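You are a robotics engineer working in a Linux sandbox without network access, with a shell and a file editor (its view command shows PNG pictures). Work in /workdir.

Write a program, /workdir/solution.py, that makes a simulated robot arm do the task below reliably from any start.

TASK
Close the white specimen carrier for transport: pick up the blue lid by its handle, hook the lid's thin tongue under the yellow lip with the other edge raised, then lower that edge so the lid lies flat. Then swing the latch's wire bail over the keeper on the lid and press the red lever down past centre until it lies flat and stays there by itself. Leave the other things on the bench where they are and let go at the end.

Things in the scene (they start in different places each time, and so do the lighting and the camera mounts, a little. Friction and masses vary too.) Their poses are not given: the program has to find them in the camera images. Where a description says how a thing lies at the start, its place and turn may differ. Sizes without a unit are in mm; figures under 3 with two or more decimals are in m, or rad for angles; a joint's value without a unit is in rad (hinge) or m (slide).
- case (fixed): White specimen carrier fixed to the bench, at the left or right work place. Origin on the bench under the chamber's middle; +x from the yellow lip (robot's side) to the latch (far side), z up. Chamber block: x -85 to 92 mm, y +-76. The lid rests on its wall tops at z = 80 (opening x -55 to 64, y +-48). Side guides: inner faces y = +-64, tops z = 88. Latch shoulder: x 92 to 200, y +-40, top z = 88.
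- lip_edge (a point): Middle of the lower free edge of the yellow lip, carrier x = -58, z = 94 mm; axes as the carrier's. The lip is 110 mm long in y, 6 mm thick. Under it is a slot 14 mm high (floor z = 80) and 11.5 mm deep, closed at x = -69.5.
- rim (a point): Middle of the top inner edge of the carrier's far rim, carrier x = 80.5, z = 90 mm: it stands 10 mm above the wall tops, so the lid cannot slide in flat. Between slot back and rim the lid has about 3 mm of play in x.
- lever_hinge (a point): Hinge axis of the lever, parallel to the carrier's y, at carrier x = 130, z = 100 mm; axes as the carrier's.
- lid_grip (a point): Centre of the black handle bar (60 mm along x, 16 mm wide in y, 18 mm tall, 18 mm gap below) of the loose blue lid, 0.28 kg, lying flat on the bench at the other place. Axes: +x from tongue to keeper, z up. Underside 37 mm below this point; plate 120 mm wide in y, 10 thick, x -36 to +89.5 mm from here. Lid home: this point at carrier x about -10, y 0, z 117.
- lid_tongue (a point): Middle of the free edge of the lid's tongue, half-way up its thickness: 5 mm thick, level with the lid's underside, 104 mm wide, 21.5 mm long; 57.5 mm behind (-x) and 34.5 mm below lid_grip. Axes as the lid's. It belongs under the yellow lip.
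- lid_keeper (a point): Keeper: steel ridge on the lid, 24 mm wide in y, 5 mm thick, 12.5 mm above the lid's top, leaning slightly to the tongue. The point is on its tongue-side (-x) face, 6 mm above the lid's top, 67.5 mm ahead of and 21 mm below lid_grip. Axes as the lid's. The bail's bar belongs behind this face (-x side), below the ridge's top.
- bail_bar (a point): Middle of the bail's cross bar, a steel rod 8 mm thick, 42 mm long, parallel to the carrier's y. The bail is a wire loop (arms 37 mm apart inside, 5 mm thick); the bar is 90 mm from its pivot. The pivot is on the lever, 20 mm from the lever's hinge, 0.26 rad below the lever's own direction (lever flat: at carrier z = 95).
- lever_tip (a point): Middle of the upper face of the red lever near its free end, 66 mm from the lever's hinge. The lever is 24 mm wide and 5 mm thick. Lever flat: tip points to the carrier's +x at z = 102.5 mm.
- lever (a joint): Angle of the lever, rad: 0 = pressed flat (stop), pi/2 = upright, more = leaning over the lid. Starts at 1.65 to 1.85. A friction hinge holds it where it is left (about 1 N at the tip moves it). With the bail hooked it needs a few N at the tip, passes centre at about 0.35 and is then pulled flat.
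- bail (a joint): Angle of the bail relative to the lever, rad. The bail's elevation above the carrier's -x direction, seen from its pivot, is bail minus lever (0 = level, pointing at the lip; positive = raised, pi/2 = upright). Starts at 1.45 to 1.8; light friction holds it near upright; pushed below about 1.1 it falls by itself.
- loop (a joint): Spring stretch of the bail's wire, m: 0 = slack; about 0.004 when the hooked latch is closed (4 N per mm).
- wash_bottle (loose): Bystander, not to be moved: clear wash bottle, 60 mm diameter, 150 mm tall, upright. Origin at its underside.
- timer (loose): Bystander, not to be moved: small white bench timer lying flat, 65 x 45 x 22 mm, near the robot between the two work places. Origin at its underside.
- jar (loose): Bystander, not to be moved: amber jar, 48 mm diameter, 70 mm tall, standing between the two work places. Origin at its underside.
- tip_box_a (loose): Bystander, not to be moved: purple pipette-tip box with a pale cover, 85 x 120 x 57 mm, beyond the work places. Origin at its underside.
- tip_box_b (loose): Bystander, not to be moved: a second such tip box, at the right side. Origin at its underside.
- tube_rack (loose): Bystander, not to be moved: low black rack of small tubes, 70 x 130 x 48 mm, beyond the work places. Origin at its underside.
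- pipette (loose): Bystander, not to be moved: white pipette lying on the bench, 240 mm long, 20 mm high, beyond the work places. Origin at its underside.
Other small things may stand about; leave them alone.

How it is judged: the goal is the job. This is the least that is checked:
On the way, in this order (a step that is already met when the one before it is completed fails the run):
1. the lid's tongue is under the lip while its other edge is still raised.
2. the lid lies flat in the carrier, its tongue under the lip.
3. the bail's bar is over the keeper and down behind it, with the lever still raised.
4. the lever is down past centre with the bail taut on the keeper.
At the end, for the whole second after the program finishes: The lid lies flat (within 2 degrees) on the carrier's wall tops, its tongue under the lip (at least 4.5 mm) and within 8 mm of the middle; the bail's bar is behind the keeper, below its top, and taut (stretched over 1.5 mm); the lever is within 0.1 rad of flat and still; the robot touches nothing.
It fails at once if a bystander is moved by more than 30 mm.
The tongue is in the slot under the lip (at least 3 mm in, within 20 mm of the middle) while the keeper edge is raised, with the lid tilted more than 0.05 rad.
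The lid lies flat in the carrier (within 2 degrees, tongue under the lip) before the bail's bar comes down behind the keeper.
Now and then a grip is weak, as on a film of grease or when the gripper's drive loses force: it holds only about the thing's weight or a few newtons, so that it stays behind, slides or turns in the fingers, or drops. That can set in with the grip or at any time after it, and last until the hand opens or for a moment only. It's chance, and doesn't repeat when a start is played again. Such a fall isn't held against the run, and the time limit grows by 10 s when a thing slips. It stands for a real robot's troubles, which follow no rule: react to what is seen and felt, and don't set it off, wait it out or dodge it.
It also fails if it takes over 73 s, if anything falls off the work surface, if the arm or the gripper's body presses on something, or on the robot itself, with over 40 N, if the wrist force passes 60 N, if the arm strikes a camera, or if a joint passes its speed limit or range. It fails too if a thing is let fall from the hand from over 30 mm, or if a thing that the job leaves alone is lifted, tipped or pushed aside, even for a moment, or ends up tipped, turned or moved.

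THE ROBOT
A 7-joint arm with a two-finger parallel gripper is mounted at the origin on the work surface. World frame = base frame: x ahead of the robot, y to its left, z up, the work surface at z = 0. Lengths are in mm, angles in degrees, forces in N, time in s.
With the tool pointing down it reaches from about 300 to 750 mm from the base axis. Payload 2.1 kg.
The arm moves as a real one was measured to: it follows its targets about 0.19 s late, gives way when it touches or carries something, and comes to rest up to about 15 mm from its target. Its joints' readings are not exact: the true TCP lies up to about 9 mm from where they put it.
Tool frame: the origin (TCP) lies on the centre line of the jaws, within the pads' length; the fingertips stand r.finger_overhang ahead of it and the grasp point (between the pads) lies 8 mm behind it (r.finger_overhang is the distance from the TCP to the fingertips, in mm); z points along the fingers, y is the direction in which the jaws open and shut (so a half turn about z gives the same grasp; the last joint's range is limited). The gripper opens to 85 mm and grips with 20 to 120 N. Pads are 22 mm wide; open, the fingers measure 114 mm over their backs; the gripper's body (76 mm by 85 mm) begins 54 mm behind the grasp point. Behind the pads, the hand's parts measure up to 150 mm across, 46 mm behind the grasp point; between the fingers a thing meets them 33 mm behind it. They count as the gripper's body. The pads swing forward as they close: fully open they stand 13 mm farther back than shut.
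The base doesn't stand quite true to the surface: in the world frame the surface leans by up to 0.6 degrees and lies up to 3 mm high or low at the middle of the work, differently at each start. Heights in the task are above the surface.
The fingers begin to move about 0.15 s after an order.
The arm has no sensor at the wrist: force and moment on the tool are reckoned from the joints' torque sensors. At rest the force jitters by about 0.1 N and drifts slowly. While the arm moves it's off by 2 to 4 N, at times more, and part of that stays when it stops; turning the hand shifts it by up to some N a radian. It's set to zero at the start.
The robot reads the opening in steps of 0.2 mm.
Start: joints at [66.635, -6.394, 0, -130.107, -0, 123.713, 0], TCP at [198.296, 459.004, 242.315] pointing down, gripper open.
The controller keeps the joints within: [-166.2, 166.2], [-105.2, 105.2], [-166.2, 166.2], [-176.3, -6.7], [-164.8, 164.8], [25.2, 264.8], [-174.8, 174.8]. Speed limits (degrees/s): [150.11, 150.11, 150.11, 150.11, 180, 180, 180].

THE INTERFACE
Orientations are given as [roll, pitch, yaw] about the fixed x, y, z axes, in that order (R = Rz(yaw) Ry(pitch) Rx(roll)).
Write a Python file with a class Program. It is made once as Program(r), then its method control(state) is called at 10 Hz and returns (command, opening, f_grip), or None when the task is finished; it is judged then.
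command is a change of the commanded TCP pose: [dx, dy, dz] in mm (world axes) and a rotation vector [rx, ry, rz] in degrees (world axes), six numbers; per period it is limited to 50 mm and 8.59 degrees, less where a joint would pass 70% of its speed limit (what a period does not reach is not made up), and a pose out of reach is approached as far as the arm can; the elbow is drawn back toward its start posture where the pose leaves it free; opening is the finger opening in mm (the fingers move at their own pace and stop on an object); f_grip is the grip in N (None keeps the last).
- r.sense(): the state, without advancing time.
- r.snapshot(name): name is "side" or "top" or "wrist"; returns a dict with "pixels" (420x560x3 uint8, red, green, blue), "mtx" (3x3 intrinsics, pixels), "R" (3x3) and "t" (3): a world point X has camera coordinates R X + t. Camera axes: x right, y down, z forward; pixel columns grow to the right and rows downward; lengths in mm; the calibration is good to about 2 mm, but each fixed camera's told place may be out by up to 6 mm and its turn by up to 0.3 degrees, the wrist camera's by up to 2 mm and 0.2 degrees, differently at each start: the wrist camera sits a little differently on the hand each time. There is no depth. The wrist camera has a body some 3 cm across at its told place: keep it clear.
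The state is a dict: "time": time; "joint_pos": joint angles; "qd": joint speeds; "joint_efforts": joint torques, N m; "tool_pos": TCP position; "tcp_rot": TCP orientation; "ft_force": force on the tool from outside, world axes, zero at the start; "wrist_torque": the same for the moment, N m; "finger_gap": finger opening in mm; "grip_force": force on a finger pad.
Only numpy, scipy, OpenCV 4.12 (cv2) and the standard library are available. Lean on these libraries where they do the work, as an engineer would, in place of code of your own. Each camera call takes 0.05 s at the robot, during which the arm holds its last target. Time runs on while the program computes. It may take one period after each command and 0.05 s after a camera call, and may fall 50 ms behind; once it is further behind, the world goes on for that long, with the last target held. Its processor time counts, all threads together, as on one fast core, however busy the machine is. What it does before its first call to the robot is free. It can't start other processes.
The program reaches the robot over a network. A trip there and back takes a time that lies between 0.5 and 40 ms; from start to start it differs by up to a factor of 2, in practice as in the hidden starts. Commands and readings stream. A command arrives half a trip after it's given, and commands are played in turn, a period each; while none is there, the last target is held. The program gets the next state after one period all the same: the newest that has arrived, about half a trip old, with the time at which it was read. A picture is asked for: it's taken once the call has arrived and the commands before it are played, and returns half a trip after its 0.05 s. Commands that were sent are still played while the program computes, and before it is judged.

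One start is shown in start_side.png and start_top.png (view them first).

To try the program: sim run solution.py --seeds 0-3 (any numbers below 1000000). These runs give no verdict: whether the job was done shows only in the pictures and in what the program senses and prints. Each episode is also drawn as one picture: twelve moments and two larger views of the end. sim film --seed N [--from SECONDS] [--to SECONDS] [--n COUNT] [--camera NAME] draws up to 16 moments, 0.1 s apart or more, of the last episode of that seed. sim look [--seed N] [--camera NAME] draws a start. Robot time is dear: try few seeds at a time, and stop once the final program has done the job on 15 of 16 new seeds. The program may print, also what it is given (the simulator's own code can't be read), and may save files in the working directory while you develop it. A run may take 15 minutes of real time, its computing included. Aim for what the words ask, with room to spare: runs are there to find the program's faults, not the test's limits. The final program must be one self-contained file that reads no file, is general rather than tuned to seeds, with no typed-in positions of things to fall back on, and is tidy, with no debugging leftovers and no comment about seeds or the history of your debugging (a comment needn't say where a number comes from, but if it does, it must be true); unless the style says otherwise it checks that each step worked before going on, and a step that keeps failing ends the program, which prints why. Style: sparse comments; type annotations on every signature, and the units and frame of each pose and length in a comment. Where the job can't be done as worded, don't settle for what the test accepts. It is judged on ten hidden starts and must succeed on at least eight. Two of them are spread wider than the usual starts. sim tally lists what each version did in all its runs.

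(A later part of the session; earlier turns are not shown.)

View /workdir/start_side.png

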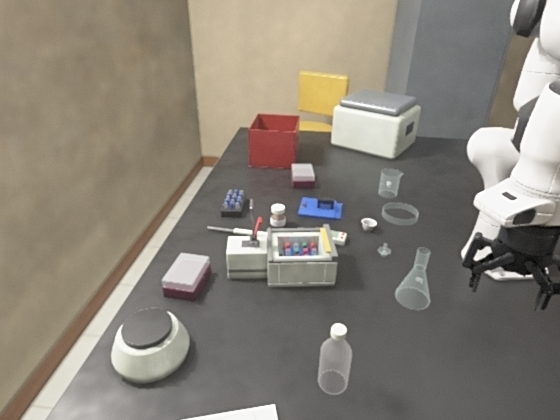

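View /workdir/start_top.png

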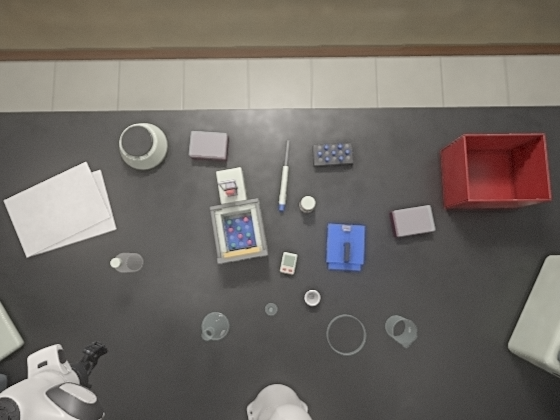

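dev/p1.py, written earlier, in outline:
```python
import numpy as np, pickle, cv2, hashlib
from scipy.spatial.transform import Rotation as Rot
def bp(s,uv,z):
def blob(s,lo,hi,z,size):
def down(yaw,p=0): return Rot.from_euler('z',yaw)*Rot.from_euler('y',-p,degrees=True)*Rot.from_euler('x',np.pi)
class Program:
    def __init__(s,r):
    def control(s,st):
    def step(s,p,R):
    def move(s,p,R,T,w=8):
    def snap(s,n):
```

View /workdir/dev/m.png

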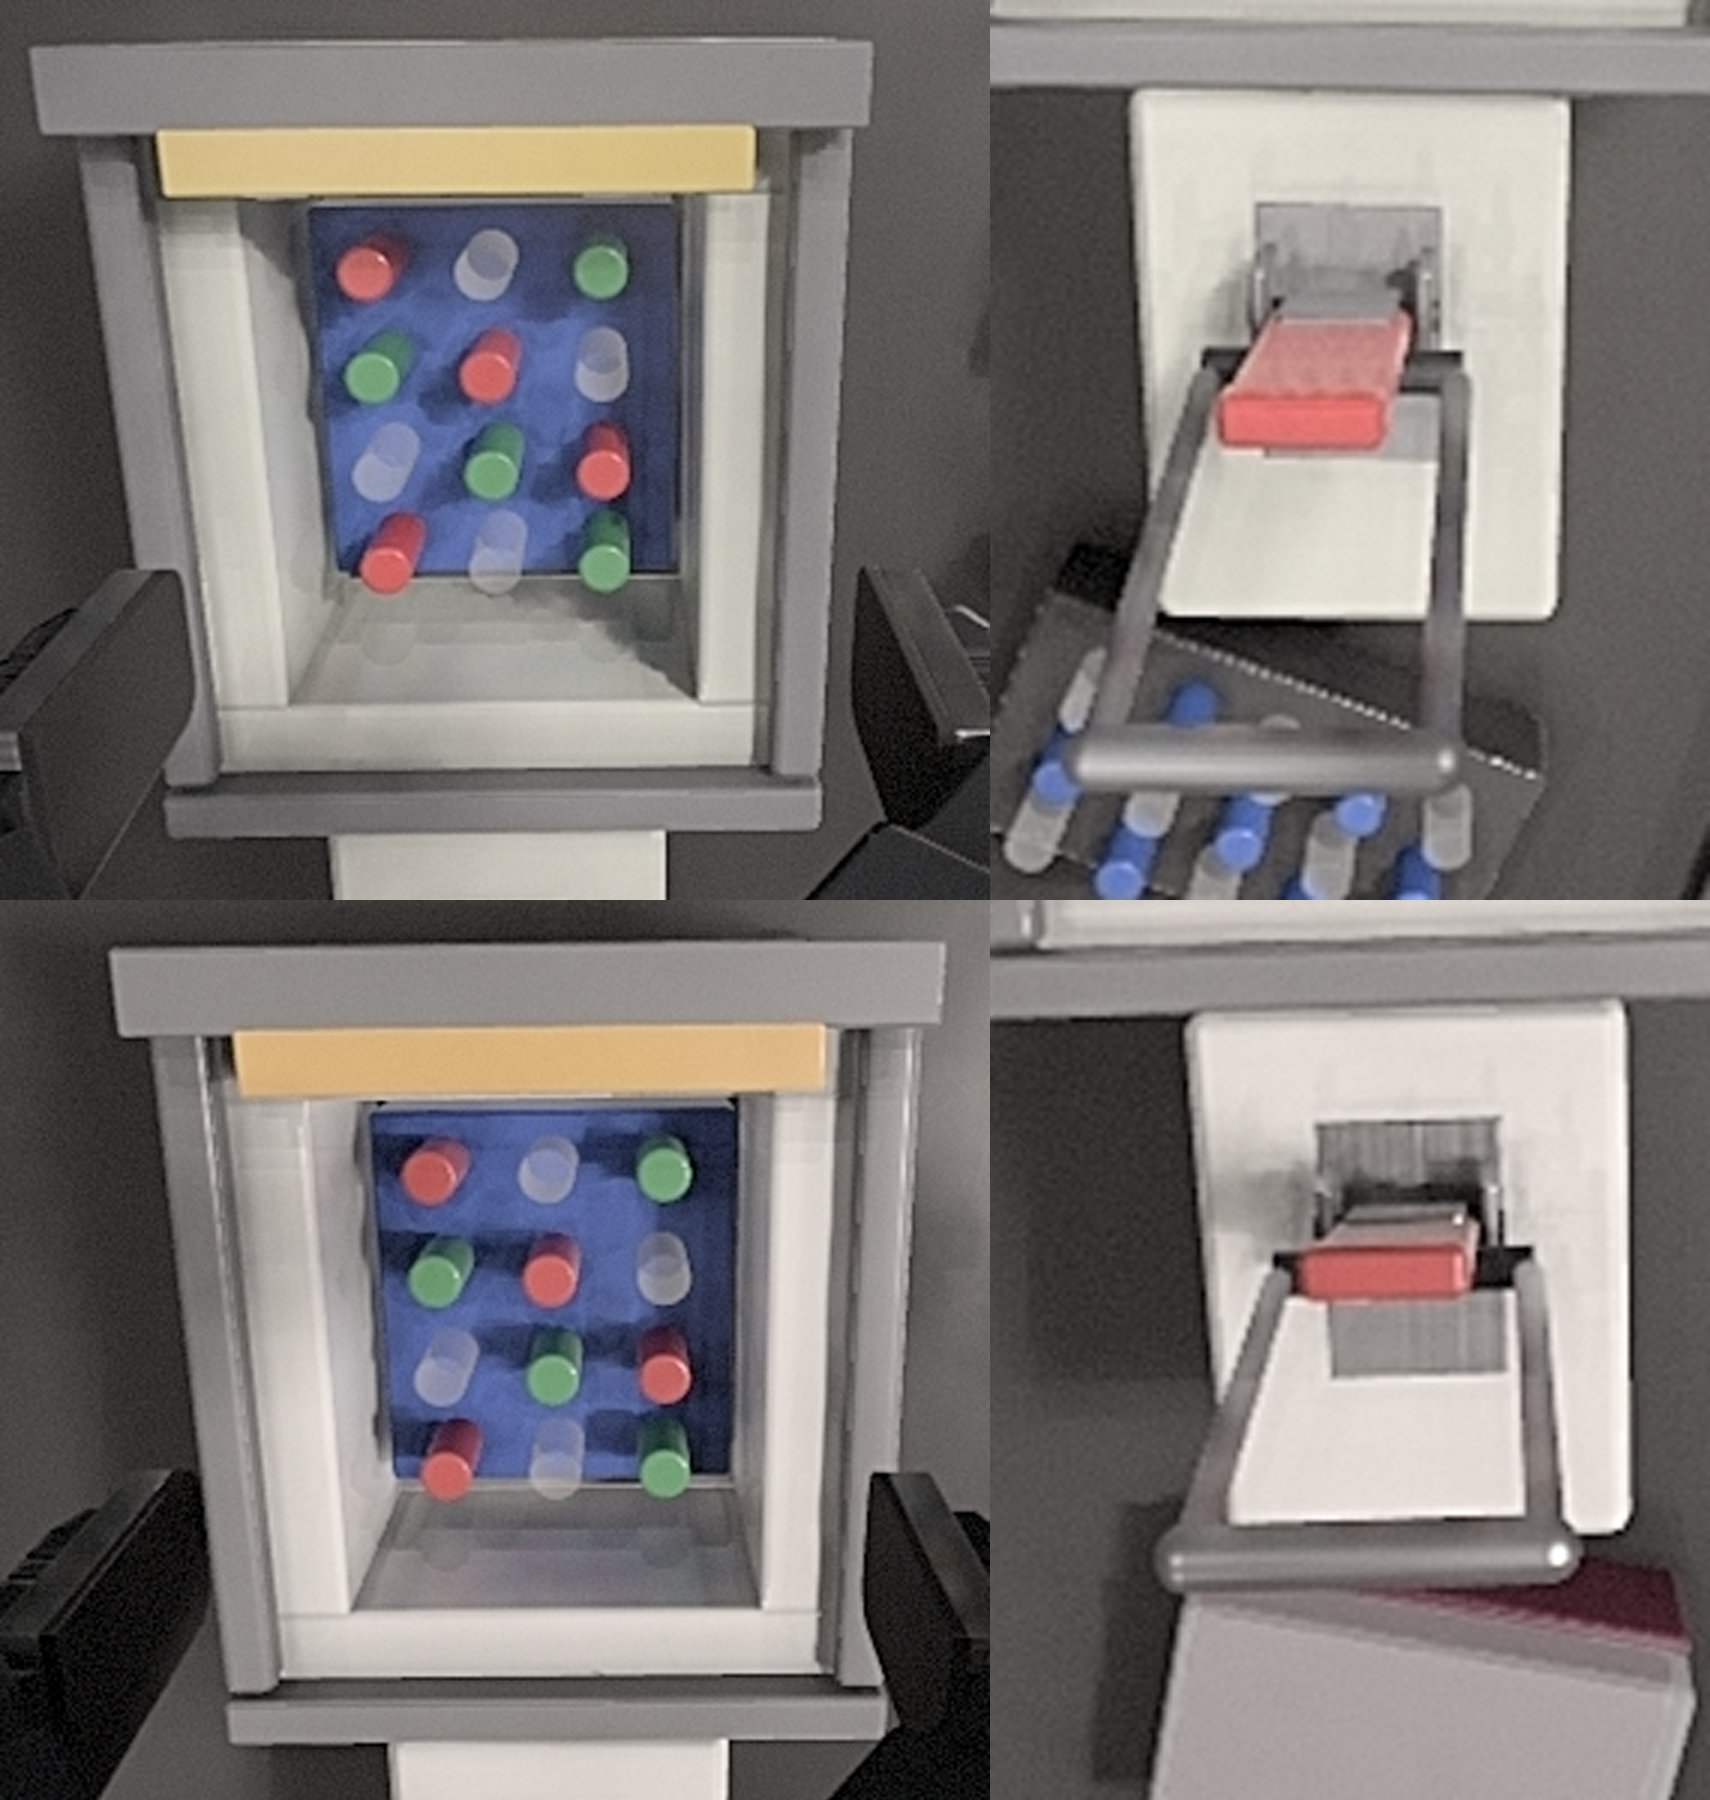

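```bash
cd /workdir; cat > dev/vis.py <<'E'
import numpy as np, cv2
from scipy.spatial.transform import Rotation as Rot
from scipy.ndimage import map_coordinates
from scipy.optimize import least_squares
def pose(p,R):
    T=np.eye(4);T[:3,:3]=R.as_matrix();T[:3,3]=p;return T
def app(T,p): return np.asarray(p)@T[:3,:3].T+T[:3,3]
def proj(s,X):
    q=(X@s['R'].T+s['t'])@s['mtx'].T;return q[...,:2]/q[...,2:]
def bp(s,uv,z):
    d=np.c_[uv,np.ones(len(uv))]@np.linalg.inv(s['mtx']).T@s['R']; c=-s['R'].T@s['t']
    return c+d*((z-c[2])/d[:,2:])
CH=np.array([[1/3,1/3,1/3],[.5,.5,-1],[-1,0,1]],'f4')
def ex(x,y0,y1,z,sg,ch,zl=None): return ((x,y0,z),(x,y1,z),(sg,0,0),ch,z if zl is None else zl)
def ey(y,x0,x1,z,sg,ch,zl=None): return [((x0,k*y,z),(x1,k*y,z),(0,k*sg,0),ch,z if zl is None else zl) for k in(1,-1)]
CASE=[ex(-69.5,-52,52,100,-1,1),ex(-58,-52,52,100,1,1,94),*ey(55,-68,-59.5,100,1,1,94),ex(80.5,-58,58,80,1,0),ex(92,-36,36,90,-1,0),*ey(40,98,190,88,1,0),ex(200,-36,36,88,1,0),
 ex(-85,-70,70,100,-1,0),*ey(76,-83,-71,100,1,0),*ey(74,-60,75,88,1,0),*ey(48,-40,60,80,-1,0),*ey(64,-40,75,80,1,0)]
LID=[ex(-57.5,-49,49,-32,-1,2,-37),*ey(52,-55,-39,-32,1,2,-37),*ey(60,-33,86,-27,1,2,-37),ex(89.5,-56,56,-27,1,2,-37)]
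def fit(s,T0,edges,wins=(14,7,3,3),dbg=None,sig=(15,15,6,.01,.01,.1),use=None):
    im=cv2.transform(cv2.GaussianBlur(s['pixels'].astype('f4'),(0,0),.8),CH)
    eye=app(np.linalg.inv(T0),-s['R'].T@s['t'])
    P=[];D=[];O=[];C=[];I=[]
    for i,(a,b,o,ch,zl) in enumerate(edges):
        a,b,o=map(lambda v:np.array(v,float),(a,b,o));L=np.linalg.norm(b-a)
        p=np.linspace(a,b,max(6,int(L/4)))
        if (eye-a)@o>0:p[:,2]=zl
        P+=list(p);D+=[(b-a)/L]*len(p);O+=[o]*len(p);C+=[ch]*len(p);I+=[i]*len(p)
    P,D,O,C,I=map(np.array,(P,D,O,C,I))
    x=np.zeros(6);mk=lambda x:T0@pose(x[:3],Rot.from_rotvec(x[3:]))
    for w in wins:
        T=mk(x);uv=proj(s,app(T,P));t=proj(s,app(T,P+D))-uv;n=np.c_[-t[:,1],t[:,0]];n/=np.linalg.norm(n,axis=1)[:,None]
        n*=np.sign(((proj(s,app(T,P+O))-uv)*n).sum(1))[:,None]
        k=np.arange(-w-1,w+1.01,.25);q=uv[:,None]+k[None,:,None]*n[:,None]
        v=map_coordinates(im,[q[...,1],q[...,0],np.broadcast_to(C[:,None],q.shape[:2])],order=1,cval=np.nan)
        g=np.nan_to_num(v[:,:-8]-v[:,8:]);j=g.argmax(1);ok=(g.max(1)>10)&(j>0)&(j<g.shape[1]-1)
        tg=uv+k[4:-4][j][:,None]*n
        ok0=ok.copy()
        if use is not None: ok&=np.isin(I,use)
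        res=lambda x:np.r_[((tg-proj(s,app(mk(x),P)))*n).sum(1)[ok],x/sig*2]
        x=least_squares(res,x,loss='cauchy',f_scale=w/4,x_scale=sig,max_nfev=10).x
    T=mk(x);r=((tg-proj(s,app(T,P)))*n).sum(1)
    sc=((proj(s,app(T,P+O))-proj(s,app(T,P)))*n).sum(1)
    if dbg is not None:
        print('   ',' '.join(f'{i}:{np.median((r/sc)[ok0&(I==i)]):.1f}' if (ok0&(I==i)).sum()>3 else f'{i}:--' for i in range(len(edges))))
    return T
E
cat > dev/f1.py <<'E'
import sys,pickle,time;sys.path.insert(0,'dev')
from vis import *
from p1 import blob
np.set_printoptions(precision=2,suppress=True)
for h in('029e','dff2'):
    log,sn=pickle.load(open(f'dev/s1_{h}.pkl','rb'));top=sn['top'][0]
    lc,e=blob(top,(100,90,50),(125,255,255),10,(120,147));ly=np.arctan(e[1]/e[0])
    cc,e=blob(sn['c1'][0],(15,60,90),(35,255,255),100,(15,110));cy=np.arctan(-e[0]/e[1])
    C=pose([*cc,0],Rot.from_euler('z',cy))@pose([64,0,0],Rot.identity())
    lc,e=blob(sn['l1'][0],(100,90,50),(125,255,255),10,(120,147));ly=np.arctan(e[1]/e[0])
    L=pose([*lc,0],Rot.from_euler('z',ly))@pose([-16,0,37],Rot.identity())
    print(C[:3,3],L[:3,3])
    for k in('c1','c2','c3','l1','l2','l3','l4'):
        t=time.time()
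        T=fit(sn[k][0],C,CASE,dbg=1,use=range(9)) if k[0]=='c' else fit(sn[k][0],L,LID,dbg=1)
        if k=='c1':C[:3,3]=T[:3,3]
        print(k,T[:3,3],Rot.from_matrix(T[:3,:3]).as_euler('xyz',degrees=True),time.time()-t)
    for k in sn:
        if k=='top':continue
        s,st=sn[k];Tt=pose(st['tool_pos'],Rot.from_euler('xyz',st['tcp_rot'],degrees=True))
        print(k,app(np.linalg.inv(Tt),-s['R'].T@s['t']),Rot.from_matrix(Tt[:3,:3].T@s['R'].T).as_euler('xyz',degrees=True))
E
python3 dev/f1.py
```

```text
[ 531.75 -164.46    0.  ] [463.55 280.05  37.  ]
    0:0.7 1:0.4 2:-0.0 3:-0.2 4:0.3 5:-0.0 6:-0.2 7:-0.2 8:-0.2 9:-0.4 10:-0.5 11:-0.7 12:1.0 13:1.3 14:0.4 15:0.0 16:-- 17:0.8
c1 [ 529.25 -164.67    1.52] [-0.07  1.24 10.35] 0.05337262153625488
    0:0.4 1:0.4 2:-0.0 3:-0.0 4:0.4 5:0.6 6:-0.3 7:-1.1 8:-- 9:0.3 10:-0.1 11:-0.0 12:1.4 13:1.1 14:0.2 15:0.3 16:0.0 17:0.6
c2 [ 530.23 -162.73    0.2 ] [-0.55  0.26 10.5 ] 0.05195307731628418
    0:-- 1:-- 2:-- 3:-- 4:-0.0 5:-0.1 6:0.0 7:-0.0 8:-0.0 9:-- 10:-- 11:-- 12:1.6 13:1.4 14:0.1 15:0.3 16:-0.0 17:0.7
c3 [ 529.95 -165.62    0.58] [-0.05  1.61 10.39] 0.048523664474487305
    0:0.0 1:-0.0 2:0.1 3:0.0 4:-0.0 5:-0.0
l1 [463.9  279.95  38.29] [-0.01 -0.06 -4.01] 0.028466463088989258
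    0:0.0 1:0.1 2:0.2 3:0.0 4:0.0 5:-0.2
l2 [462.09 281.25  36.95] [-0.03  0.08 -3.89] 0.03130674362182617
    0:0.0 1:0.1 2:0.2 3:0.0 4:-0.0 5:-0.0
l3 [461.1  281.69  36.87] [ 0.01  0.07 -3.76] 0.019385099411010742
    0:0.0 1:0.1 2:0.3 3:0.0 4:-0.1 5:--
l4 [460.84 281.69  37.05] [ 0.04 -0.06 -3.74] 0.017059803009033203
start [ -73.5   -10.79 -131.87] [-16.91   0.05 -90.03]
c1 [ -73.51  -10.82 -131.91] [-16.91   0.03 -90.03]
c2 [ -73.5   -10.79 -131.9 ] [-16.91   0.04 -90.03]
c3 [ -73.52  -10.75 -131.89] [-16.91   0.03 -90.04]
l1 [ -73.46  -10.76 -131.87] [-16.91   0.05 -90.03]
l2 [ -73.51  -10.8  -131.9 ] [-16.9    0.07 -90.03]
l3 [ -73.5   -10.8  -131.89] [-16.91   0.06 -90.03]
l4 [ -73.5   -10.8  -131.88] [-16.91   0.06 -90.03]
[552.98 244.77   0.  ] [ 460.46 -248.33   37.  ]
    0:0.1 1:0.0 2:-- 3:-0.2 4:-0.1 5:-0.3 6:-0.6 7:-0.4 8:0.0 9:-1.2 10:-- 11:-0.8 12:-0.5 13:1.1 14:1.5 15:-0.1 16:-1.5 17:0.3
c1 [551.75 246.61   4.41] [-0.05  1.01 -9.77] 0.025374412536621094
    0:0.4 1:0.3 2:-0.1 3:-0.1 4:0.2 5:0.4 6:-0.2 7:-1.2 8:-- 9:-0.2 10:-0.0 11:-0.1 12:1.4 13:0.9 14:-0.0 15:0.3 16:0.5 17:0.3
c2 [553.73 246.7    0.12] [ 0.02 -1.12 -9.32] 0.02669548988342285
    0:-- 1:-- 2:-- 3:-- 4:0.2 5:0.3 6:0.0 7:0.2 8:-0.2 9:-- 10:-- 11:-- 12:-0.5 13:-0.4 14:0.8 15:1.0 16:-0.2 17:-0.9
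c3 [546.86 245.75   8.07] [-0.01  5.01 -9.65] 0.027551889419555664
    0:0.0 1:-0.2 2:0.0 3:0.0 4:0.0 5:0.0
l1 [ 462.54 -247.86   33.12] [  0.01  -0.08 -20.34] 0.01601719856262207
    0:0.0 1:-0.0 2:0.2 3:-0.0 4:-0.0 5:-0.1
l2 [ 462.8  -245.21   33.29] [  0.06  -0.02 -20.18] 0.01637101173400879
    0:0.0 1:0.1 2:0.3 3:-0.0 4:-0.0 5:-0.1
l3 [ 462.85 -244.11   33.09] [  0.08  -0.03 -20.11] 0.018708229064941406
    0:0.0 1:0.1 2:0.2 3:0.0 4:-0.0 5:--
l4 [ 462.86 -244.01   33.04] [  0.01  -0.02 -20.01] 0.01662921905517578
start [ -73.5   -10.79 -131.87] [-16.91   0.05 -90.03]
c1 [ -73.54  -10.76 -131.88] [-16.94   0.01 -90.05]
c2 [ -73.5   -10.78 -131.88] [-16.91   0.05 -90.03]
c3 [ -73.51  -10.8  -131.85] [-16.92   0.03 -90.03]
l1 [ -73.49  -10.84 -131.87] [-16.91   0.06 -90.04]
l2 [ -73.5   -10.78 -131.89] [-16.91   0.04 -90.03]
l3 [ -73.5   -10.78 -131.88] [-16.91   0.04 -90.04]
l4 [ -73.5   -10.79 -131.88] [-16.91   0.04 -90.03]
```

```bash
cd /workdir; cat > dev/l1.py <<'E'
import pickle,numpy as np
from scipy.spatial.transform import Rotation as Rot
np.set_printoptions(precision=1,suppress=True,linewidth=160)
log,sn=pickle.load(open('dev/s1_029e.pkl','rb'))
for i in list(range(30,56))+list(range(105,148)):
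    st,p,R=log[i]
    print(round(st['time'],2),p,st['tool_pos'],st['tool_pos']-log[i-3][1],(Rot.from_euler('xyz',st['tcp_rot'],degrees=True)*Rot.from_matrix(log[i-3][2]).inv()).as_rotvec(degrees=True),st['ft_force'])
E
python3 dev/l1.py
```

```text
3.13 [ 545.  -139.9  270. ] [ 545.  -140.6  266.1] [-0.1 -0.6 -3.9] [-0.9 -0.8 -0.2] [-3.3  0.7  0.2]
3.23 [ 545.  -139.9  270. ] [ 545.1 -140.5  266.1] [ 0.  -0.6 -3.9] [-0.9 -0.8 -0.2] [-3.1  0.6  0.1]
3.33 [ 545.  -139.9  270. ] [ 545.1 -140.6  266.1] [ 0.  -0.7 -3.9] [-0.8 -0.8 -0.2] [-3.4  0.6  0.1]
3.43 [ 544.5 -140.   268.5] [ 545.1 -140.7  266. ] [ 0.1 -0.7 -4. ] [-0.8 -0.8 -0.2] [-3.4  0.7  0.3]
3.62 [ 543.1 -140.3  264. ] [ 545.2 -140.7  265.9] [ 0.1 -0.7 -4.1] [-0.7 -0.8 -0.2] [-2.9  1.  -0. ]
3.72 [ 540.7 -140.7  256.8] [ 545.2 -140.7  265.8] [ 0.1 -0.7 -4.2] [-0.7 -0.8 -0.2] [-3.1  0.9 -0.1]
3.82 [ 537.7 -141.3  247.5] [ 545.1 -140.7  265.5] [ 0.6 -0.7 -2.9] [-0.7 -0.8 -0.2] [-3.1  1.6 -0.4]
3.92 [ 534.1 -142.   236.6] [ 544.3 -141.   263.6] [ 1.2 -0.7 -0.3] [-0.7 -0.6 -0.3] [-2.5  0.8  1.1]
4.02 [ 530.3 -142.7  225. ] [ 541.  -141.1  258.4] [ 0.3 -0.3  1.6] [-0.5  0.  -0.4] [-2.6  0.8  0.8]
4.12 [ 526.5 -143.4  213.4] [ 537.1 -141.4  250.3] [-0.6 -0.1  2.8] [-0.4  0.5 -0.5] [-1.4  0.   0.7]
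4.22 [ 522.9 -144.   202.5] [ 533.6 -142.2  239.6] [-0.5 -0.3  3. ] [-0.4  0.7 -0.5] [-2.8 -0.1 -0.3]
4.32 [ 519.9 -144.6  193.2] [ 529.8 -143.2  227.5] [-0.5 -0.5  2.5] [-0.5  0.8 -0.6] [-2.3  0.5  0.6]
4.42 [ 517.5 -145.   186. ] [ 525.8 -144.1  215.2] [-0.6 -0.8  1.9] [-0.5  0.9 -0.5] [-2.7 -0.6 -0.2]
4.52 [ 516.1 -145.3  181.5] [ 522.  -145.   203.8] [-0.9 -0.9  1.3] [-0.6  1.  -0.5] [-2.3  0.2 -0.1]
4.62 [ 515.5 -145.4  180. ] [ 518.6 -145.6  194.1] [-1.3 -1.   0.9] [-0.6  1.1 -0.5] [-3.  -0.2  0.6]
4.72 [ 515.5 -145.4  180. ] [ 515.8 -146.   186.6] [-1.7 -1.   0.6] [-0.6  1.1 -0.5] [-2.5  0.9 -0.1]
4.82 [ 515.5 -145.4  180. ] [ 513.9 -146.2  181.9] [-2.1 -0.9  0.3] [-0.6  1.1 -0.5] [-1.7  0.5  0.5]
4.92 [ 515.5 -145.4  180. ] [ 513.1 -146.1  179.9] [-2.5 -0.7 -0.1] [-0.6  1.1 -0.5] [-2.4 -0.2  1. ]
5.02 [ 515.5 -145.4  180. ] [ 513.2 -146.   179.6] [-2.4 -0.6 -0.4] [-0.6  1.  -0.5] [-2.  -0.4  1.4]
5.12 [ 515.5 -145.4  180. ] [ 513.4 -145.9  179.6] [-2.2 -0.5 -0.4] [-0.5  1.  -0.5] [-2.  -0.1  1.4]
5.22 [ 515.5 -145.4  180. ] [ 513.5 -145.8  179.5] [-2.1 -0.4 -0.5] [-0.5  1.  -0.5] [-2.   0.2  1.6]
5.32 [ 515.5 -145.4  180. ] [ 513.5 -145.7  179.4] [-2.  -0.3 -0.6] [-0.5  1.  -0.5] [-2.1  0.4  1.7]
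5.42 [ 515.5 -145.4  180. ] [ 513.6 -145.6  179.4] [-2.  -0.2 -0.6] [-0.4  1.  -0.5] [-2.1  0.2  1.7]
5.52 [ 516.8 -145.2  180.9] [ 513.6 -145.5  179.3] [-2.  -0.1 -0.7] [-0.4  1.  -0.5] [-2.2  0.1  1.7]
5.69 [ 520.6 -144.5  183.5] [ 513.6 -145.4  179.2] [-1.9 -0.  -0.8] [-0.4  0.9 -0.5] [-2.6  0.1  1.7]
5.79 [ 526.8 -143.3  187.6] [ 513.7 -145.3  179.2] [-1.9  0.1 -0.8] [-0.3  0.9 -0.5] [-2.6 -0.2  1.7]
10.88 [450.2 296.9 240. ] [446.2 296.1 239.8] [-4.  -0.8 -0.2] [0.1 1.1 0.4] [-1.7  0.2 -0. ]
10.97 [450.2 296.9 240. ] [446.6 295.5 239.8] [-3.6 -1.4 -0.2] [0.1 1.1 0.3] [-2.1  0.5 -0.2]
11.07 [450.2 296.9 240. ] [446.8 295.2 239.8] [-3.5 -1.6 -0.2] [0.1 1.1 0.3] [-2.   0.7 -0.4]
11.18 [450.2 296.9 240. ] [446.8 295.3 239.8] [-3.5 -1.6 -0.2] [0.1 1.1 0.3] [-2.   0.7 -0.2]
11.28 [450.2 296.9 238.1] [446.7 295.4 239.8] [-3.6 -1.5 -0.2] [0.1 1.1 0.3] [-2.3  0.4 -0.4]
11.45 [450.2 296.9 232.6] [446.6 295.5 239.8] [-3.6 -1.4 -0.2] [0.1 1.1 0.3] [-2.   0.2 -0.3]
11.55 [450.2 296.9 223.9] [446.7 295.6 239.8] [-3.6 -1.3 -0.2] [0.1 1.1 0.3] [-2.   0.3 -0.2]
11.65 [450.2 296.9 212.5] [447.1 295.8 238.9] [-3.1 -1.1  0.8] [0.2 1.  0.3] [-2.3 -0.1  0.2]
11.75 [450.2 296.9 199.2] [447.5 296.  235.1] [-2.7 -0.9  2.5] [0.2 0.9 0.3] [-2.9  1.   0. ]
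11.85 [450.2 296.9 185. ] [447.8 296.  227.5] [-2.5 -0.9  3.6] [0.3 0.9 0.3] [-3.2 -0.6  1.8]
11.95 [450.2 296.9 170.8] [447.8 296.  216.4] [-2.4 -0.9  3.9] [0.3 0.9 0.3] [-2.7  0.3  1. ]
12.05 [450.2 296.9 157.5] [447.8 295.9 202.8] [-2.5 -0.9  3.6] [0.2 0.9 0.3] [-3.   0.   1.5]
12.15 [450.2 296.9 146.1] [447.7 295.8 188. ] [-2.6 -1.   3. ] [0.2 1.  0.3] [-2.5  0.2  0.6]
12.25 [450.2 296.9 137.4] [447.6 295.7 173.2] [-2.7 -1.2  2.4] [0.2 1.  0.3] [-3.  -0.   0.7]
12.35 [450.2 296.9 131.9] [447.4 295.6 159.3] [-2.8 -1.2  1.8] [0.2 1.1 0.3] [-3.2 -0.2  0. ]
12.45 [450.2 296.9 130. ] [447.3 295.6 147.3] [-2.9 -1.3  1.2] [0.2 1.1 0.3] [-3.3  0.8  0.7]
12.55 [450.2 296.9 130. ] [447.3 295.6 137.9] [-3.  -1.3  0.5] [0.1 1.2 0.2] [-2.7  0.2  0.6]
12.65 [450.2 296.9 130. ] [447.3 295.7 131.7] [-2.9 -1.2 -0.1] [0.1 1.2 0.2] [-3.6  1.4  0.9]
12.75 [450.2 296.9 130. ] [447.5 295.8 129. ] [-2.7 -1.  -1. ] [0.1 1.3 0.2] [-4.   0.8  0.9]
12.85 [450.2 296.9 130. ] [447.7 295.9 128.7] [-2.5 -0.9 -1.3] [0.1 1.2 0.3] [-3.7  0.9  1.1]
12.95 [450.2 296.9 130. ] [447.9 296.  128.7] [-2.4 -0.9 -1.3] [0.1 1.2 0.3] [-3.7  0.8  0.8]
13.05 [450.2 296.9 130. ] [447.9 296.  128.7] [-2.3 -0.9 -1.3] [0.1 1.1 0.3] [-3.7  0.6  1.1]
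13.15 [450.2 296.9 130. ] [448.  295.9 128.6] [-2.3 -0.9 -1.4] [0.  1.1 0.3] [-3.7  0.5  0.9]
13.25 [450.2 296.9 130. ] [448.1 295.8 128.6] [-2.2 -1.  -1.4] [0.  1.1 0.3] [-3.6  0.7  1. ]
13.35 [450.2 296.9 128.7] [448.1 295.8 128.6] [-2.1 -1.1 -1.4] [-0.   1.1  0.3] [-3.5  0.7  1.1]
13.53 [450.2 296.9 124.7] [448.2 295.6 128.6] [-2.1 -1.2 -1.4] [-0.1  1.   0.3] [-3.4  0.8  1.3]
13.63 [450.2 296.9 118.7] [448.3 295.7 128.6] [-2.  -1.2 -1.4] [-0.1  1.   0.3] [-3.4  0.7  1.1]
13.73 [450.2 296.9 111. ] [448.5 295.7 128.4] [-1.8 -1.2 -0.2] [-0.1  1.   0.3] [-3.4  1.1  1.1]
13.83 [450.2 296.9 102.5] [448.6 295.6 126.7] [-1.7 -1.2  2. ] [-0.   0.9  0.3] [-2.9  1.1  0.6]
13.93 [450.2 296.9  94. ] [448.4 295.6 122.2] [-1.9 -1.3  3.6] [0.  0.8 0.3] [-3.4  0.9 -0.1]
14.03 [450.2 296.9  86.3] [448.  295.4 115.1] [-2.2 -1.4  4.1] [0.1 0.8 0.3] [-3.5  0.6  1.1]
14.13 [450.2 296.9  80.3] [447.7 295.4 106.3] [-2.6 -1.5  3.8] [0.1 0.9 0.2] [-3.   0.5  0.6]
14.23 [450.2 296.9  76.3] [447.4 295.3  97.1] [-2.8 -1.5  3.1] [0.1 1.  0.2] [-2.9  1.   0.7]
14.33 [450.2 296.9  75. ] [447.3 295.4  88.6] [-2.9 -1.5  2.2] [0.1 1.  0.2] [-3.5  0.1  0.9]
14.43 [450.2 296.9  75. ] [447.4 295.4  81.6] [-2.9 -1.4  1.4] [0.1 1.1 0.2] [-3.3  0.8 -0.7]
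14.53 [450.2 296.9  75. ] [447.3 295.4  76.8] [-2.9 -1.4  0.5] [0.1 1.1 0.2] [-3.   1.  -0.1]
14.63 [450.2 296.9  75. ] [447.3 295.4  74.5] [-2.9 -1.5 -0.5] [0.1 1.1 0.2] [-2.7  1.4  0.1]
14.73 [450.2 296.9  75. ] [447.4 295.4  74.2] [-2.8 -1.5 -0.8] [0.  1.1 0.2] [-2.7  1.1  0.9]
14.83 [450.2 296.9  75. ] [447.5 295.4  74.3] [-2.7 -1.4 -0.7] [0.  1.1 0.2] [-2.7  1.2  0.6]
14.93 [450.2 296.9  75. ] [447.6 295.4  74.3] [-2.6 -1.4 -0.7] [0.  1.  0.2] [-3.1  1.4  0.7]
15.03 [450.2 296.9  75. ] [447.6 295.4  74.3] [-2.6 -1.5 -0.7] [-0.   1.   0.2] [-3.   1.1  0.6]
15.13 [450.2 296.9  75. ] [447.7 295.3  74.2] [-2.6 -1.5 -0.8] [-0.   1.   0.2] [-3.1  0.8  0.8]
15.23 [450.2 296.9  75. ] [447.7 295.3  74.2] [-2.5 -1.6 -0.8] [-0.   1.   0.2] [-3.1  0.9  0.5]
```

```bash
cd /workdir; cat > solution.py <<'E'
"""Close the specimen carrier: hook the lid in, swing the bail over, press the lever.

Lengths are in mm, angles in rad, forces in N and times in s unless noted.
A pose is a 4x4 matrix, in the world frame unless noted. The carrier and lid
frames are those of the task; the lid's origin is the centre of its handle bar.
"""
from collections import deque
from typing import Any, Callable, Generator, NamedTuple, Optional, Sequence

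import cv2
import numpy as np
from numpy.linalg import inv, norm
from scipy.ndimage import map_coordinates
from scipy.optimize import least_squares
from scipy.spatial.transform import Rotation

Array = np.ndarray
Shot = dict[str, Array]
Steps = Generator[Array, None, Any]

PERIOD = 0.1


class Failure(Exception):
    """A step did not work."""


def pose(x: float = 0, y: float = 0, z: float = 0, tilt: float = 0, yaw: float = 0) -> Array:
    """Pose at (x, y, z) mm whose +x side is raised by tilt rad, turned by yaw rad."""
    return shifted(np.r_[x, y, z, Rotation.from_euler("yz", [-tilt, yaw]).as_rotvec()])


def shifted(twist: Array) -> Array:
    """Pose from a translation (mm) and a rotation vector (rad)."""
    result = np.eye(4)
    result[:3, :3] = cv2.Rodrigues(np.array(twist[3:], float))[0]
    result[:3, 3] = twist[:3]
    return result


def difference(a: Array, b: Array) -> Array:
    """Translation (mm) and rotation vector (rad) from pose b to pose a, in their parent's axes."""
    return np.r_[a[:3, 3] - b[:3, 3], Rotation.from_matrix(a[:3, :3] @ b[:3, :3].T).as_rotvec()]


def advanced(start: Array, twist: Array) -> Array:
    """Inverse of difference."""
    result = shifted(twist)
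    result[:3, :3] = result[:3, :3] @ start[:3, :3]
    result[:3, 3] += start[:3, 3]
    return result


def apply(frame: Array, points: Any) -> Array:
    return np.asarray(points, float) @ frame[:3, :3].T + frame[:3, 3]


def tilt_of(frame: Array) -> float:
    return float(np.arcsin(frame[2, 0]))


def yaw_of(frame: Array) -> float:
    return float(np.arctan2(frame[1, 0], frame[0, 0]))


DOWN = np.diag([1.0, -1.0, -1.0, 1.0])  # tool pointing down, jaws along y
GRASP = pose(10, 0, -6) @ DOWN  # TCP in the lid frame, near the centre of mass
TOE = pose(-57.5, 0, -37)  # lower free edge of the tongue, lid frame
HOME = pose(-10.5, 0, 117)  # seated lid, carrier frame
HINGE = np.array([130.0, 100.0])  # lever hinge, carrier (x, z)
HOOK_TILT = 0.21
LATCH_LEAN = 0.35

GREY, YELLOW, BLUE = range(3)
CHANNELS = np.array([[1 / 3, 1 / 3, 1 / 3], [0.5, 0.5, -1], [-1, 0, 1]], np.float32)


class Edge(NamedTuple):
    """Outline points of a part's upright face, in the part's frame (mm)."""
    points: Array
    along: Array
    outward: Array  # the channel's value falls in this direction
    foot: float  # z of the outline when the camera sees the face itself
    channel: int


def across(x: float, half: float, z: float, foot: float, sign: int, channel: int) -> list[Edge]:
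    points = np.linspace((x, -half, z), (x, half, z), int(half / 2))
    return [Edge(points, np.array([0, 1, 0]), np.array([sign, 0, 0]), foot, channel)]


def sides(y: float, x0: float, x1: float, z: float, foot: float, sign: int, channel: int) -> list[Edge]:
    count = max(6, int((x1 - x0) / 4))
    return [Edge(np.linspace((x0, k * y, z), (x1, k * y, z), count), np.array([1, 0, 0]),
                 np.array([0, k * sign, 0]), foot, channel) for k in (1, -1)]


LIP_EDGES = (across(-69.5, 52, 100, 100, -1, YELLOW) + across(-58, 52, 100, 94, 1, YELLOW)
             + sides(55, -68, -59.5, 100, 94, 1, YELLOW) + across(-85, 70, 100, 100, -1, GREY)
             + sides(76, -83, -71, 100, 100, 1, GREY))
SHOULDER_EDGES = (across(92, 36, 90, 90, -1, GREY) + across(200, 36, 88, 88, 1, GREY)
                  + sides(40, 98, 190, 88, 88, 1, GREY))
CARRIER_EDGES = LIP_EDGES + SHOULDER_EDGES + sides(75.4, -60, 75, 88, 88, 1, GREY)
PLATE_EDGES = sides(60, -33, 86, -27, -37, 1, BLUE) + across(89.5, 56, -27, -37, 1, BLUE)
TONGUE_EDGES = across(-57.5, 49, -32, -37, -1, BLUE) + sides(52, -55, -39, -32, -37, 1, BLUE)
LID_EDGES = PLATE_EDGES + TONGUE_EDGES
HELD_EDGES = TONGUE_EDGES + sides(60, -33, 40, -27, -37, 1, BLUE)

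# How far a fit may stray from its guess: x, y, z in mm, then about x, y, z in rad.
LEVEL = np.array([15, 15, 6, 0.003, 0.003, 0.1])
IN_HAND = np.array([8, 3, 8, 0.005, 0.05, 0.02])


def project(shot: Shot, points: Array) -> Array:
    image = (points @ shot["R"].T + shot["t"]) @ shot["mtx"].T
    return image[..., :2] / image[..., 2:]


def eye_of(shot: Shot) -> Array:
    return -shot["R"].T @ shot["t"]


def on_level(shot: Shot, pixels: Array, z: float) -> Array:
    """World points at height z (mm) seen at the pixels."""
    rays = np.c_[pixels, np.ones(len(pixels))] @ inv(shot["mtx"]).T @ shot["R"]
    eye = eye_of(shot)
    return eye + rays * (z - eye[2]) / rays[:, 2:]


def find_rectangle(shot: Shot, hues: tuple[int, int], saturation: int, z: float,
                   size: tuple[float, float]) -> tuple[Array, float]:
    """World centre (x, y in mm) and long side's direction of the coloured patch nearest in size."""
    hsv = cv2.cvtColor(shot["pixels"], cv2.COLOR_RGB2HSV)
    mask = cv2.inRange(hsv, (hues[0], saturation, 50), (hues[1], 255, 255))
    found = []
    for contour in cv2.findContours(mask, cv2.RETR_EXTERNAL, cv2.CHAIN_APPROX_SIMPLE)[0]:
        if cv2.contourArea(contour) < 40:
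            continue
        outline = on_level(shot, contour[:, 0], z)[:, :2].astype(np.float32)
        box = cv2.boxPoints(cv2.minAreaRect(outline))
        short, long = sorted((box[1] - box[0], box[2] - box[1]), key=norm)
        misfit = abs(norm(short) - size[0]) + abs(norm(long) - size[1])
        found.append((misfit, box.mean(0), np.arctan2(long[1], long[0])))
    if not found:
        raise Failure("a part is not in view")
    return min(found, key=lambda item: item[0])[1:]


def outward_yaw(angle: float) -> float:
    return (angle + np.pi / 2) % np.pi - np.pi / 2


def rough_carrier(shot: Shot) -> Array:
    centre, angle = find_rectangle(shot, (13, 35), 60, 100, (13, 110))
    return pose(*centre, yaw=outward_yaw(angle + np.pi / 2)) @ pose(64)


def rough_lid(shot: Shot) -> Array:
    centre, angle = find_rectangle(shot, (100, 125), 85, 10, (120, 147))
    return pose(*centre, yaw=outward_yaw(angle)) @ pose(-16, 0, 37)


def fit(shot: Shot, guess: Array, edges: Sequence[Edge], spread: Array,
        windows: Sequence[float] = (14, 7, 3, 3)) -> tuple[Array, float]:
    """Pose that lays the edges on the picture's, and the share of them it found.

    Each round searches within a window (pixels) across the projected edges.
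    """
    image = cv2.transform(cv2.GaussianBlur(shot["pixels"].astype(np.float32), (0, 0), 0.8), CHANNELS)
    eye = apply(inv(guess), eye_of(shot))
    counts = [len(edge.points) for edge in edges]
    points = np.vstack([edge.points for edge in edges])
    along, outward, foot, channel = (np.repeat(field, counts, axis=0) for field in list(zip(*edges))[1:])
    facing = ((eye - points) * outward).sum(1) > 0
    points[facing, 2] = foot[facing]
    twist = np.zeros(6)

    def seen(change: Array, offset: Any = 0) -> Array:
        return project(shot, apply(guess @ shifted(change), points + offset))

    for window in windows:
        pixels = seen(twist)
        normal = (seen(twist, along) - pixels)[:, ::-1] * (-1, 1)
        normal *= np.sign(((seen(twist, outward) - pixels) * normal).sum(1))[:, None]
        normal /= norm(normal, axis=1)[:, None] + 1e-9
        offsets = np.arange(-window - 1, window + 1.01, 0.25)
        line = pixels[:, None] + offsets[:, None] * normal[:, None]
        layer = np.broadcast_to(channel[:, None], line.shape[:2])
        values = map_coordinates(image, [line[..., 1], line[..., 0], layer], order=1, cval=np.nan)
        drop = np.nan_to_num(values[:, :-8] - values[:, 8:])
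        best = drop.argmax(1)
        found = (drop.max(1) > 10) & (best > 0) & (best < drop.shape[1] - 1)
        targets = pixels + offsets[4:-4][best, None] * normal

        def misses(change: Array) -> Array:
            return ((targets - seen(change)) * normal).sum(1)[found]

        def residuals(change: Array) -> Array:
            robust = np.arcsinh(misses(change) / (window / 6))
            return np.r_[np.sign(robust) * np.sqrt(np.log1p(robust ** 2)), change / spread]

        twist = least_squares(residuals, twist, x_scale=spread, max_nfev=12).x
    return guess @ shifted(twist), float((abs(misses(twist)) < 1.5).sum() / len(points))


class Program:
    def __init__(self, r: Any) -> None:
        self.robot = r
        self.state: dict[str, Any] = {}
        self.opening = 85.0
        self.grip = 90.0
        self.wanted = deque(maxlen=4)  # latest wanted TCP poses, spanning the arm's lag
        self.sent = np.eye(4)  # commanded TCP pose
        self.trim = np.zeros(6)  # commanded minus wanted pose, against friction and sag
        self.eye_in_tool = np.eye(4)  # wrist camera, tool frame
        self.carrier = np.eye(4)
        self.held = inv(GRASP)  # lid, tool frame
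        self.steps = self.run()

    def control(self, state: dict[str, Any]) -> Optional[tuple[Array, float, float]]:
        self.state = state
        try:
            return next(self.steps), self.opening, self.grip
        except StopIteration:
            return None

    def tool(self) -> Array:
        turn = Rotation.from_euler("xyz", self.state["tcp_rot"], degrees=True)
        return shifted(np.r_[self.state["tool_pos"], turn.as_rotvec()])

    def look(self, name: str = "wrist") -> Shot:
        return self.robot.snapshot(name)

    def tool_in(self, shot: Shot) -> Array:
        """TCP pose at the moment of a wrist picture."""
        return inv(np.block([[shot["R"], shot["t"][:, None]], [np.array([0, 0, 0, 1])]])) @ inv(self.eye_in_tool)

    def step(self, target: Array, touching: bool = False) -> Steps:
        """One period toward the TCP pose; the position trim is frozen while touching."""
        pace = difference(self.wanted[-1], self.wanted[0])
        if norm(pace[:3]) < 25 and norm(pace[3:]) < 0.08:
            error = difference(self.wanted[0], self.tool()) + 0.6 * difference(self.wanted[1], self.wanted[0])
            if touching:
                error[:3] = 0
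            limit = np.repeat([15, 0.05], 3)
            self.trim = np.clip(self.trim + 0.2 * error, -limit, limit)
        self.wanted.append(target)
        command = difference(advanced(target, self.trim), self.sent)
        self.sent = advanced(self.sent, command)
        yield np.r_[command[:3], np.degrees(command[3:])]

    def follow(self, path: Callable[[float], Array], duration: float, touching: bool = False) -> Steps:
        """Run along TCP poses path(0) to path(1), easing in and out."""
        count = max(2, int(np.ceil(duration / PERIOD)))
        for i in range(1, count + 1):
            yield from self.step(path((1 - np.cos(np.pi * i / count)) / 2), touching)

    def move(self, target: Array, speed: float = 250, touching: bool = False) -> Steps:
        """Straight move of the TCP at a mean speed in mm/s."""
        start = self.wanted[-1]
        twist = difference(target, start)
        duration = 0.2 + max(norm(twist[:3]) / speed, norm(twist[3:]) / 0.8)
        yield from self.follow(lambda u: advanced(start, u * twist), duration, touching)

    def wait(self, duration: float, touching: bool = False) -> Steps:
        for _ in range(round(duration / PERIOD)):
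            yield from self.step(self.wanted[-1], touching)

    def settle(self, tolerance: float = 1.0, patience: float = 1.5) -> Steps:
        yield from self.wait(0.4)
        for _ in range(round(patience / PERIOD)):
            error = difference(self.wanted[-1], self.tool())
            if norm(error[:3]) < tolerance and norm(error[3:]) < 0.008 * tolerance:
                return
            yield from self.wait(PERIOD)

    def note(self, *a: Any) -> None:
        pass

    def survey(self) -> Steps:
        self.carrier = rough_carrier(self.look("top"))
        yield from self.move(self.carrier @ pose(30, 0, 265) @ DOWN, 300)
        yield from self.wait(0.4)
        shot = self.look()
        self.carrier, share = fit(shot, rough_carrier(shot), CARRIER_EDGES, LEVEL)
        self.note('carrier', self.carrier, share)

    def pick(self, lid: Array) -> Steps:
        self.opening = 60
        yield from self.move(lid @ pose(10, 0, 170) @ DOWN, 300)
        yield from self.wait(0.3)
        shot = self.look()
        lid, share = fit(shot, rough_lid(shot), LID_EDGES, LEVEL)
        self.note('lid', lid, share)
        yield from self.move(lid @ pose(z=45) @ GRASP)
        yield from self.wait(0.4)
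        lid, share = fit(self.look(), lid, LID_EDGES, LEVEL)
        self.note('lid', lid, share)
        yield from self.move(lid @ GRASP, 100)
        yield from self.settle(1.5)
        self.opening = 0
        yield from self.wait(0.8, True)
        self.held = inv(self.tool()) @ lid
        self.see_held()
        yield from self.move(pose(z=25) @ lid @ GRASP, 100)
        yield from self.wait(0.3)
        self.see_held()

    def see_held(self, edges: Sequence[Edge] = HELD_EDGES) -> Shot:
        shot = self.look()
        tool = self.tool_in(shot)
        lid, share = fit(shot, tool @ self.held, edges, IN_HAND)
        self.held = inv(tool) @ lid
        self.note('held', GRASP @ self.held, share)
        return shot

    def toe_at(self, x: float, z: float, tilt: float) -> Array:
        """TCP pose that puts the tongue's lower edge at carrier (x, 0, z) mm."""
        return self.carrier @ pose(x, 0, z, tilt) @ inv(TOE) @ inv(self.held)

    def toe(self) -> Array:
        return inv(self.carrier) @ self.tool() @ self.held @ TOE

    def see_lip(self, shot: Shot) -> None:
        self.carrier, share = fit(shot, self.carrier, LIP_EDGES, LEVEL, (10, 5, 3))
        self.note('carrier', self.carrier, share)
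        self.note('toe', self.toe(), 0)

    def hook(self) -> Steps:
        above = self.toe_at(-55, 128, HOOK_TILT)
        raised = self.wanted[-1].copy()
        raised[2, 3] = above[2, 3]
        yield from self.move(raised)
        yield from self.move(above)
        yield from self.wait(0.3)
        self.see_held()
        yield from self.move(self.toe_at(-47, 108, HOOK_TILT), 60)
        yield from self.wait(0.4)
        self.see_lip(self.see_held())
        yield from self.move(self.toe_at(-49, 83, HOOK_TILT), 40)
        yield from self.settle()
        self.see_lip(self.see_held())
        yield from self.move(self.toe_at(-67, 82, HOOK_TILT), 25)
        yield from self.move(self.toe_at(-71, 81, HOOK_TILT), 25, True)
        yield from self.wait(0.4, True)
        self.note('toe', self.toe(), 0)
        self.look()
        yield from self.follow(lambda u: self.toe_at(-71, 81 - 2 * u, HOOK_TILT * (1 - u)), 1.8, True)
        yield from self.wait(0.5, True)
        self.note('toe', self.toe(), 0)
        self.look()
        self.opening = 50
        yield from self.wait(0.6, True)
        yield from self.move(self.carrier @ pose(0, 0, 160) @ DOWN, 120)
        yield from self.move(self.carrier @ pose(45, 0, 245) @ DOWN)
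        yield from self.wait(0.3)
        shot = self.look()
        self.carrier, share = fit(shot, self.carrier, CARRIER_EDGES, LEVEL, (7, 3, 3))
        self.note('carrier', self.carrier, share)
        lid, share = fit(shot, self.carrier @ HOME, PLATE_EDGES, IN_HAND)
        self.note('seated', inv(self.carrier) @ lid, share)

    def tip_at(self, x: float, z: float) -> Array:
        """TCP pose that puts the middle of the shut fingertips at carrier (x, 0, z) mm."""
        return self.carrier @ pose(x, 0, z, LATCH_LEAN) @ pose(z=self.robot.finger_overhang) @ DOWN

    def swing_bail(self) -> Steps:
        self.opening = 0
        yield from self.move(self.tip_at(182, 238))
        self.look()
        yield from self.move(self.tip_at(182, 195), 150)
        yield from self.move(self.tip_at(85, 190), 80)
        yield from self.wait(0.8)
        self.look()

    def on_lever(self, angle: float, depth: float = 0) -> Array:
        """TCP pose with the fingertips' edge on the lever's face, or depth mm into it."""
        radius = 59 - 11 * np.cos(angle - LATCH_LEAN)
        height = 2.5 + 11 * abs(np.sin(angle - LATCH_LEAN)) - depth
        cos, sin = np.cos(angle), np.sin(angle)
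        return self.tip_at(*(HINGE + (radius * cos - height * sin, radius * sin + height * cos)))

    def press_lever(self) -> Steps:
        yield from self.move(self.on_lever(2.1), 100)
        yield from self.wait(0.2)
        self.look()
        yield from self.follow(lambda u: self.on_lever(2.1 * (1 - u)), 3.0)
        yield from self.wait(0.4, True)
        self.look()
        yield from self.move(self.tip_at(165, 160), 150)
        self.opening = 85
        yield from self.move(self.tip_at(130, 200))
        yield from self.wait(0.4)
        self.look()

    def run(self) -> Steps:
        self.sent = self.tool()
        self.wanted.extend([self.sent] * self.wanted.maxlen)
        self.eye_in_tool = inv(self.sent) @ self.tool_in(self.look())
        lid = rough_lid(self.look("top"))
        yield from self.survey()
        yield from self.pick(lid)
        yield from self.hook()
        yield from self.swing_bail()
        yield from self.press_lever()
E
cat > dev/wrap.txt <<'E'


import pickle as _pk, os as _os, time as _tm
np.set_printoptions(precision=1, suppress=True, linewidth=170)
_Base = Program
class Program(_Base):
    def __init__(self, r):
        super().__init__(r); self._log=[]; self._shots=[]; self._id=f'{_tm.time():.2f}'[-8:]
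    def look(self, name='wrist'):
        s=super().look(name); self._shots.append((name,self.state['time'],s,self.carrier.copy(),self.held.copy())); return s
    def note(self, k, T, share=0):
        print(f"{self.state['time']:.1f} {k}", T[:3,3], Rotation.from_matrix(T[:3,:3]).as_euler('xyz',degrees=True), np.round(share,2), 'F', self.state['ft_force'], 'gap', round(self.state['finger_gap'],1), round(self.state['grip_force']))
    def control(self, st):
        if not self._log: print('ID', self._id)
        try: out=super().control(st)
        except Exception:
            import traceback; print(traceback.format_exc()); out=None
        self._log.append((st,self.wanted[-1].copy(),self.trim.copy(),self.carrier.copy(),self.held.copy()))
        if out is None: _pk.dump((self._log,self._shots),open(f'/workdir/dev/r_{self._id}.pkl','wb'))
        return out
E
cat > dev/go.sh <<'E'
cd /workdir; cat solution.py dev/wrap.txt $2 > dev/dbg.py; sim run dev/dbg.py --seeds $1
E
cat > dev/sh.py <<'E'
import pickle,cv2,numpy as np,sys
log,sh=pickle.load(open(f'dev/r_{sys.argv[1]}.pkl','rb'))
a,b=(float(sys.argv[2]),float(sys.argv[3])) if len(sys.argv)>2 else (1,99)
ims=[]
for n,t,s,*_ in sh:
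    if a<=t<=b:
        im=np.ascontiguousarray(s['pixels'][...,::-1]);cv2.putText(im,f'{t:.1f}',(5,25),0,.8,(0,255,0),2);ims.append(im)
while len(ims)%4: ims.append(ims[0]*0)
cv2.imwrite('dev/m.png',np.vstack([np.hstack(ims[i:i+4]) for i in range(0,len(ims),4)]))
E
bash dev/go.sh 1
```

```text
seed 1: ran (35.37 s)
  peaks (forces smoothed over 0.04 s; joint_speed as a share of its limit): {'wrist_N': 6.62, 'joint_speed': 0.32}
  printed:
    ID 13313.95
    3.2 carrier [ 530.5 -165.     0.4] [-0.2  0.4 10.4] 0.97 F [-2.4 -0.  -0. ] gap 85.1 0
    5.3 lid [463.5 279.9  36.9] [-0.1  0.1 -4. ] 1.0 F [-3.   1.   0.3] gap 60.0 0
    6.6 lid [460.2 281.1  36.6] [-0.  -0.1 -3.8] 0.81 F [-2.4  1.   0. ] gap 60.0 0
    9.7 held [-0.1 -2.  -0.5] [0.  1.  0.3] 0.99 F [-3.4  0.4  1.9] gap 14.5 91
    10.6 held [-0.  -1.9 -0.5] [0.  1.1 0.3] 0.99 F [-2.3  0.2 -4.4] gap 14.3 90
    13.7 held [-0.3 -1.7 -0.6] [0.  0.7 0.3] 0.99 F [-3.3  0.2 -3.9] gap 14.3 90
    14.8 held [-0.3 -1.7 -0.7] [-0.   0.8  0.3] 0.99 F [-3.2  0.5 -2.8] gap 14.3 90
    14.8 carrier [ 529.4 -161.7    0. ] [-0.3  0.4 10.7] 0.57 F [-3.2  0.5 -2.8] gap 14.3 90
    14.8 toe [-45.7  -4.4 106.9] [  0.1 -11.9  -0.3] 0 F [-3.2  0.5 -2.8] gap 14.3 90
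    17.7 held [-0.2 -1.7 -0.7] [-0.   0.8  0.2] 0.99 F [-4.2 -0.1 -2.6] gap 14.3 90
    17.7 carrier [ 528.9 -161.3    0.2] [-0.4  0.4 10.6] 0.62 F [-4.2 -0.1 -2.6] gap 14.3 90
    17.7 toe [-47.   -0.   81.1] [  0.5 -12.2  -0.1] 0 F [-4.2 -0.1 -2.6] gap 14.3 90
    19.5 toe [-67.5   1.1  82.9] [ -0.1 -12.3  -0.2] 0 F [-0.3 -1.2 -3.6] gap 14.3 90
    21.9 toe [-68.6   0.7  86.7] [0.1 0.  0. ] 0 F [ 0.   1.1 -1.8] gap 14.3 90
    24.2 carrier [ 529.7 -165.1   -1.2] [-0.5  0.7 10.4] 0.98 F [-2.8  0.5  0.8] gap 50.1 0
    24.2 seated [-11.2   0.5 116.9] [-0.1 -0.3 -0.3] 1.0 F [-2.8  0.5  0.8] gap 50.1 0
seed 1 drawn, picture: /workdir/pics/film_11_1.png
1 run
```

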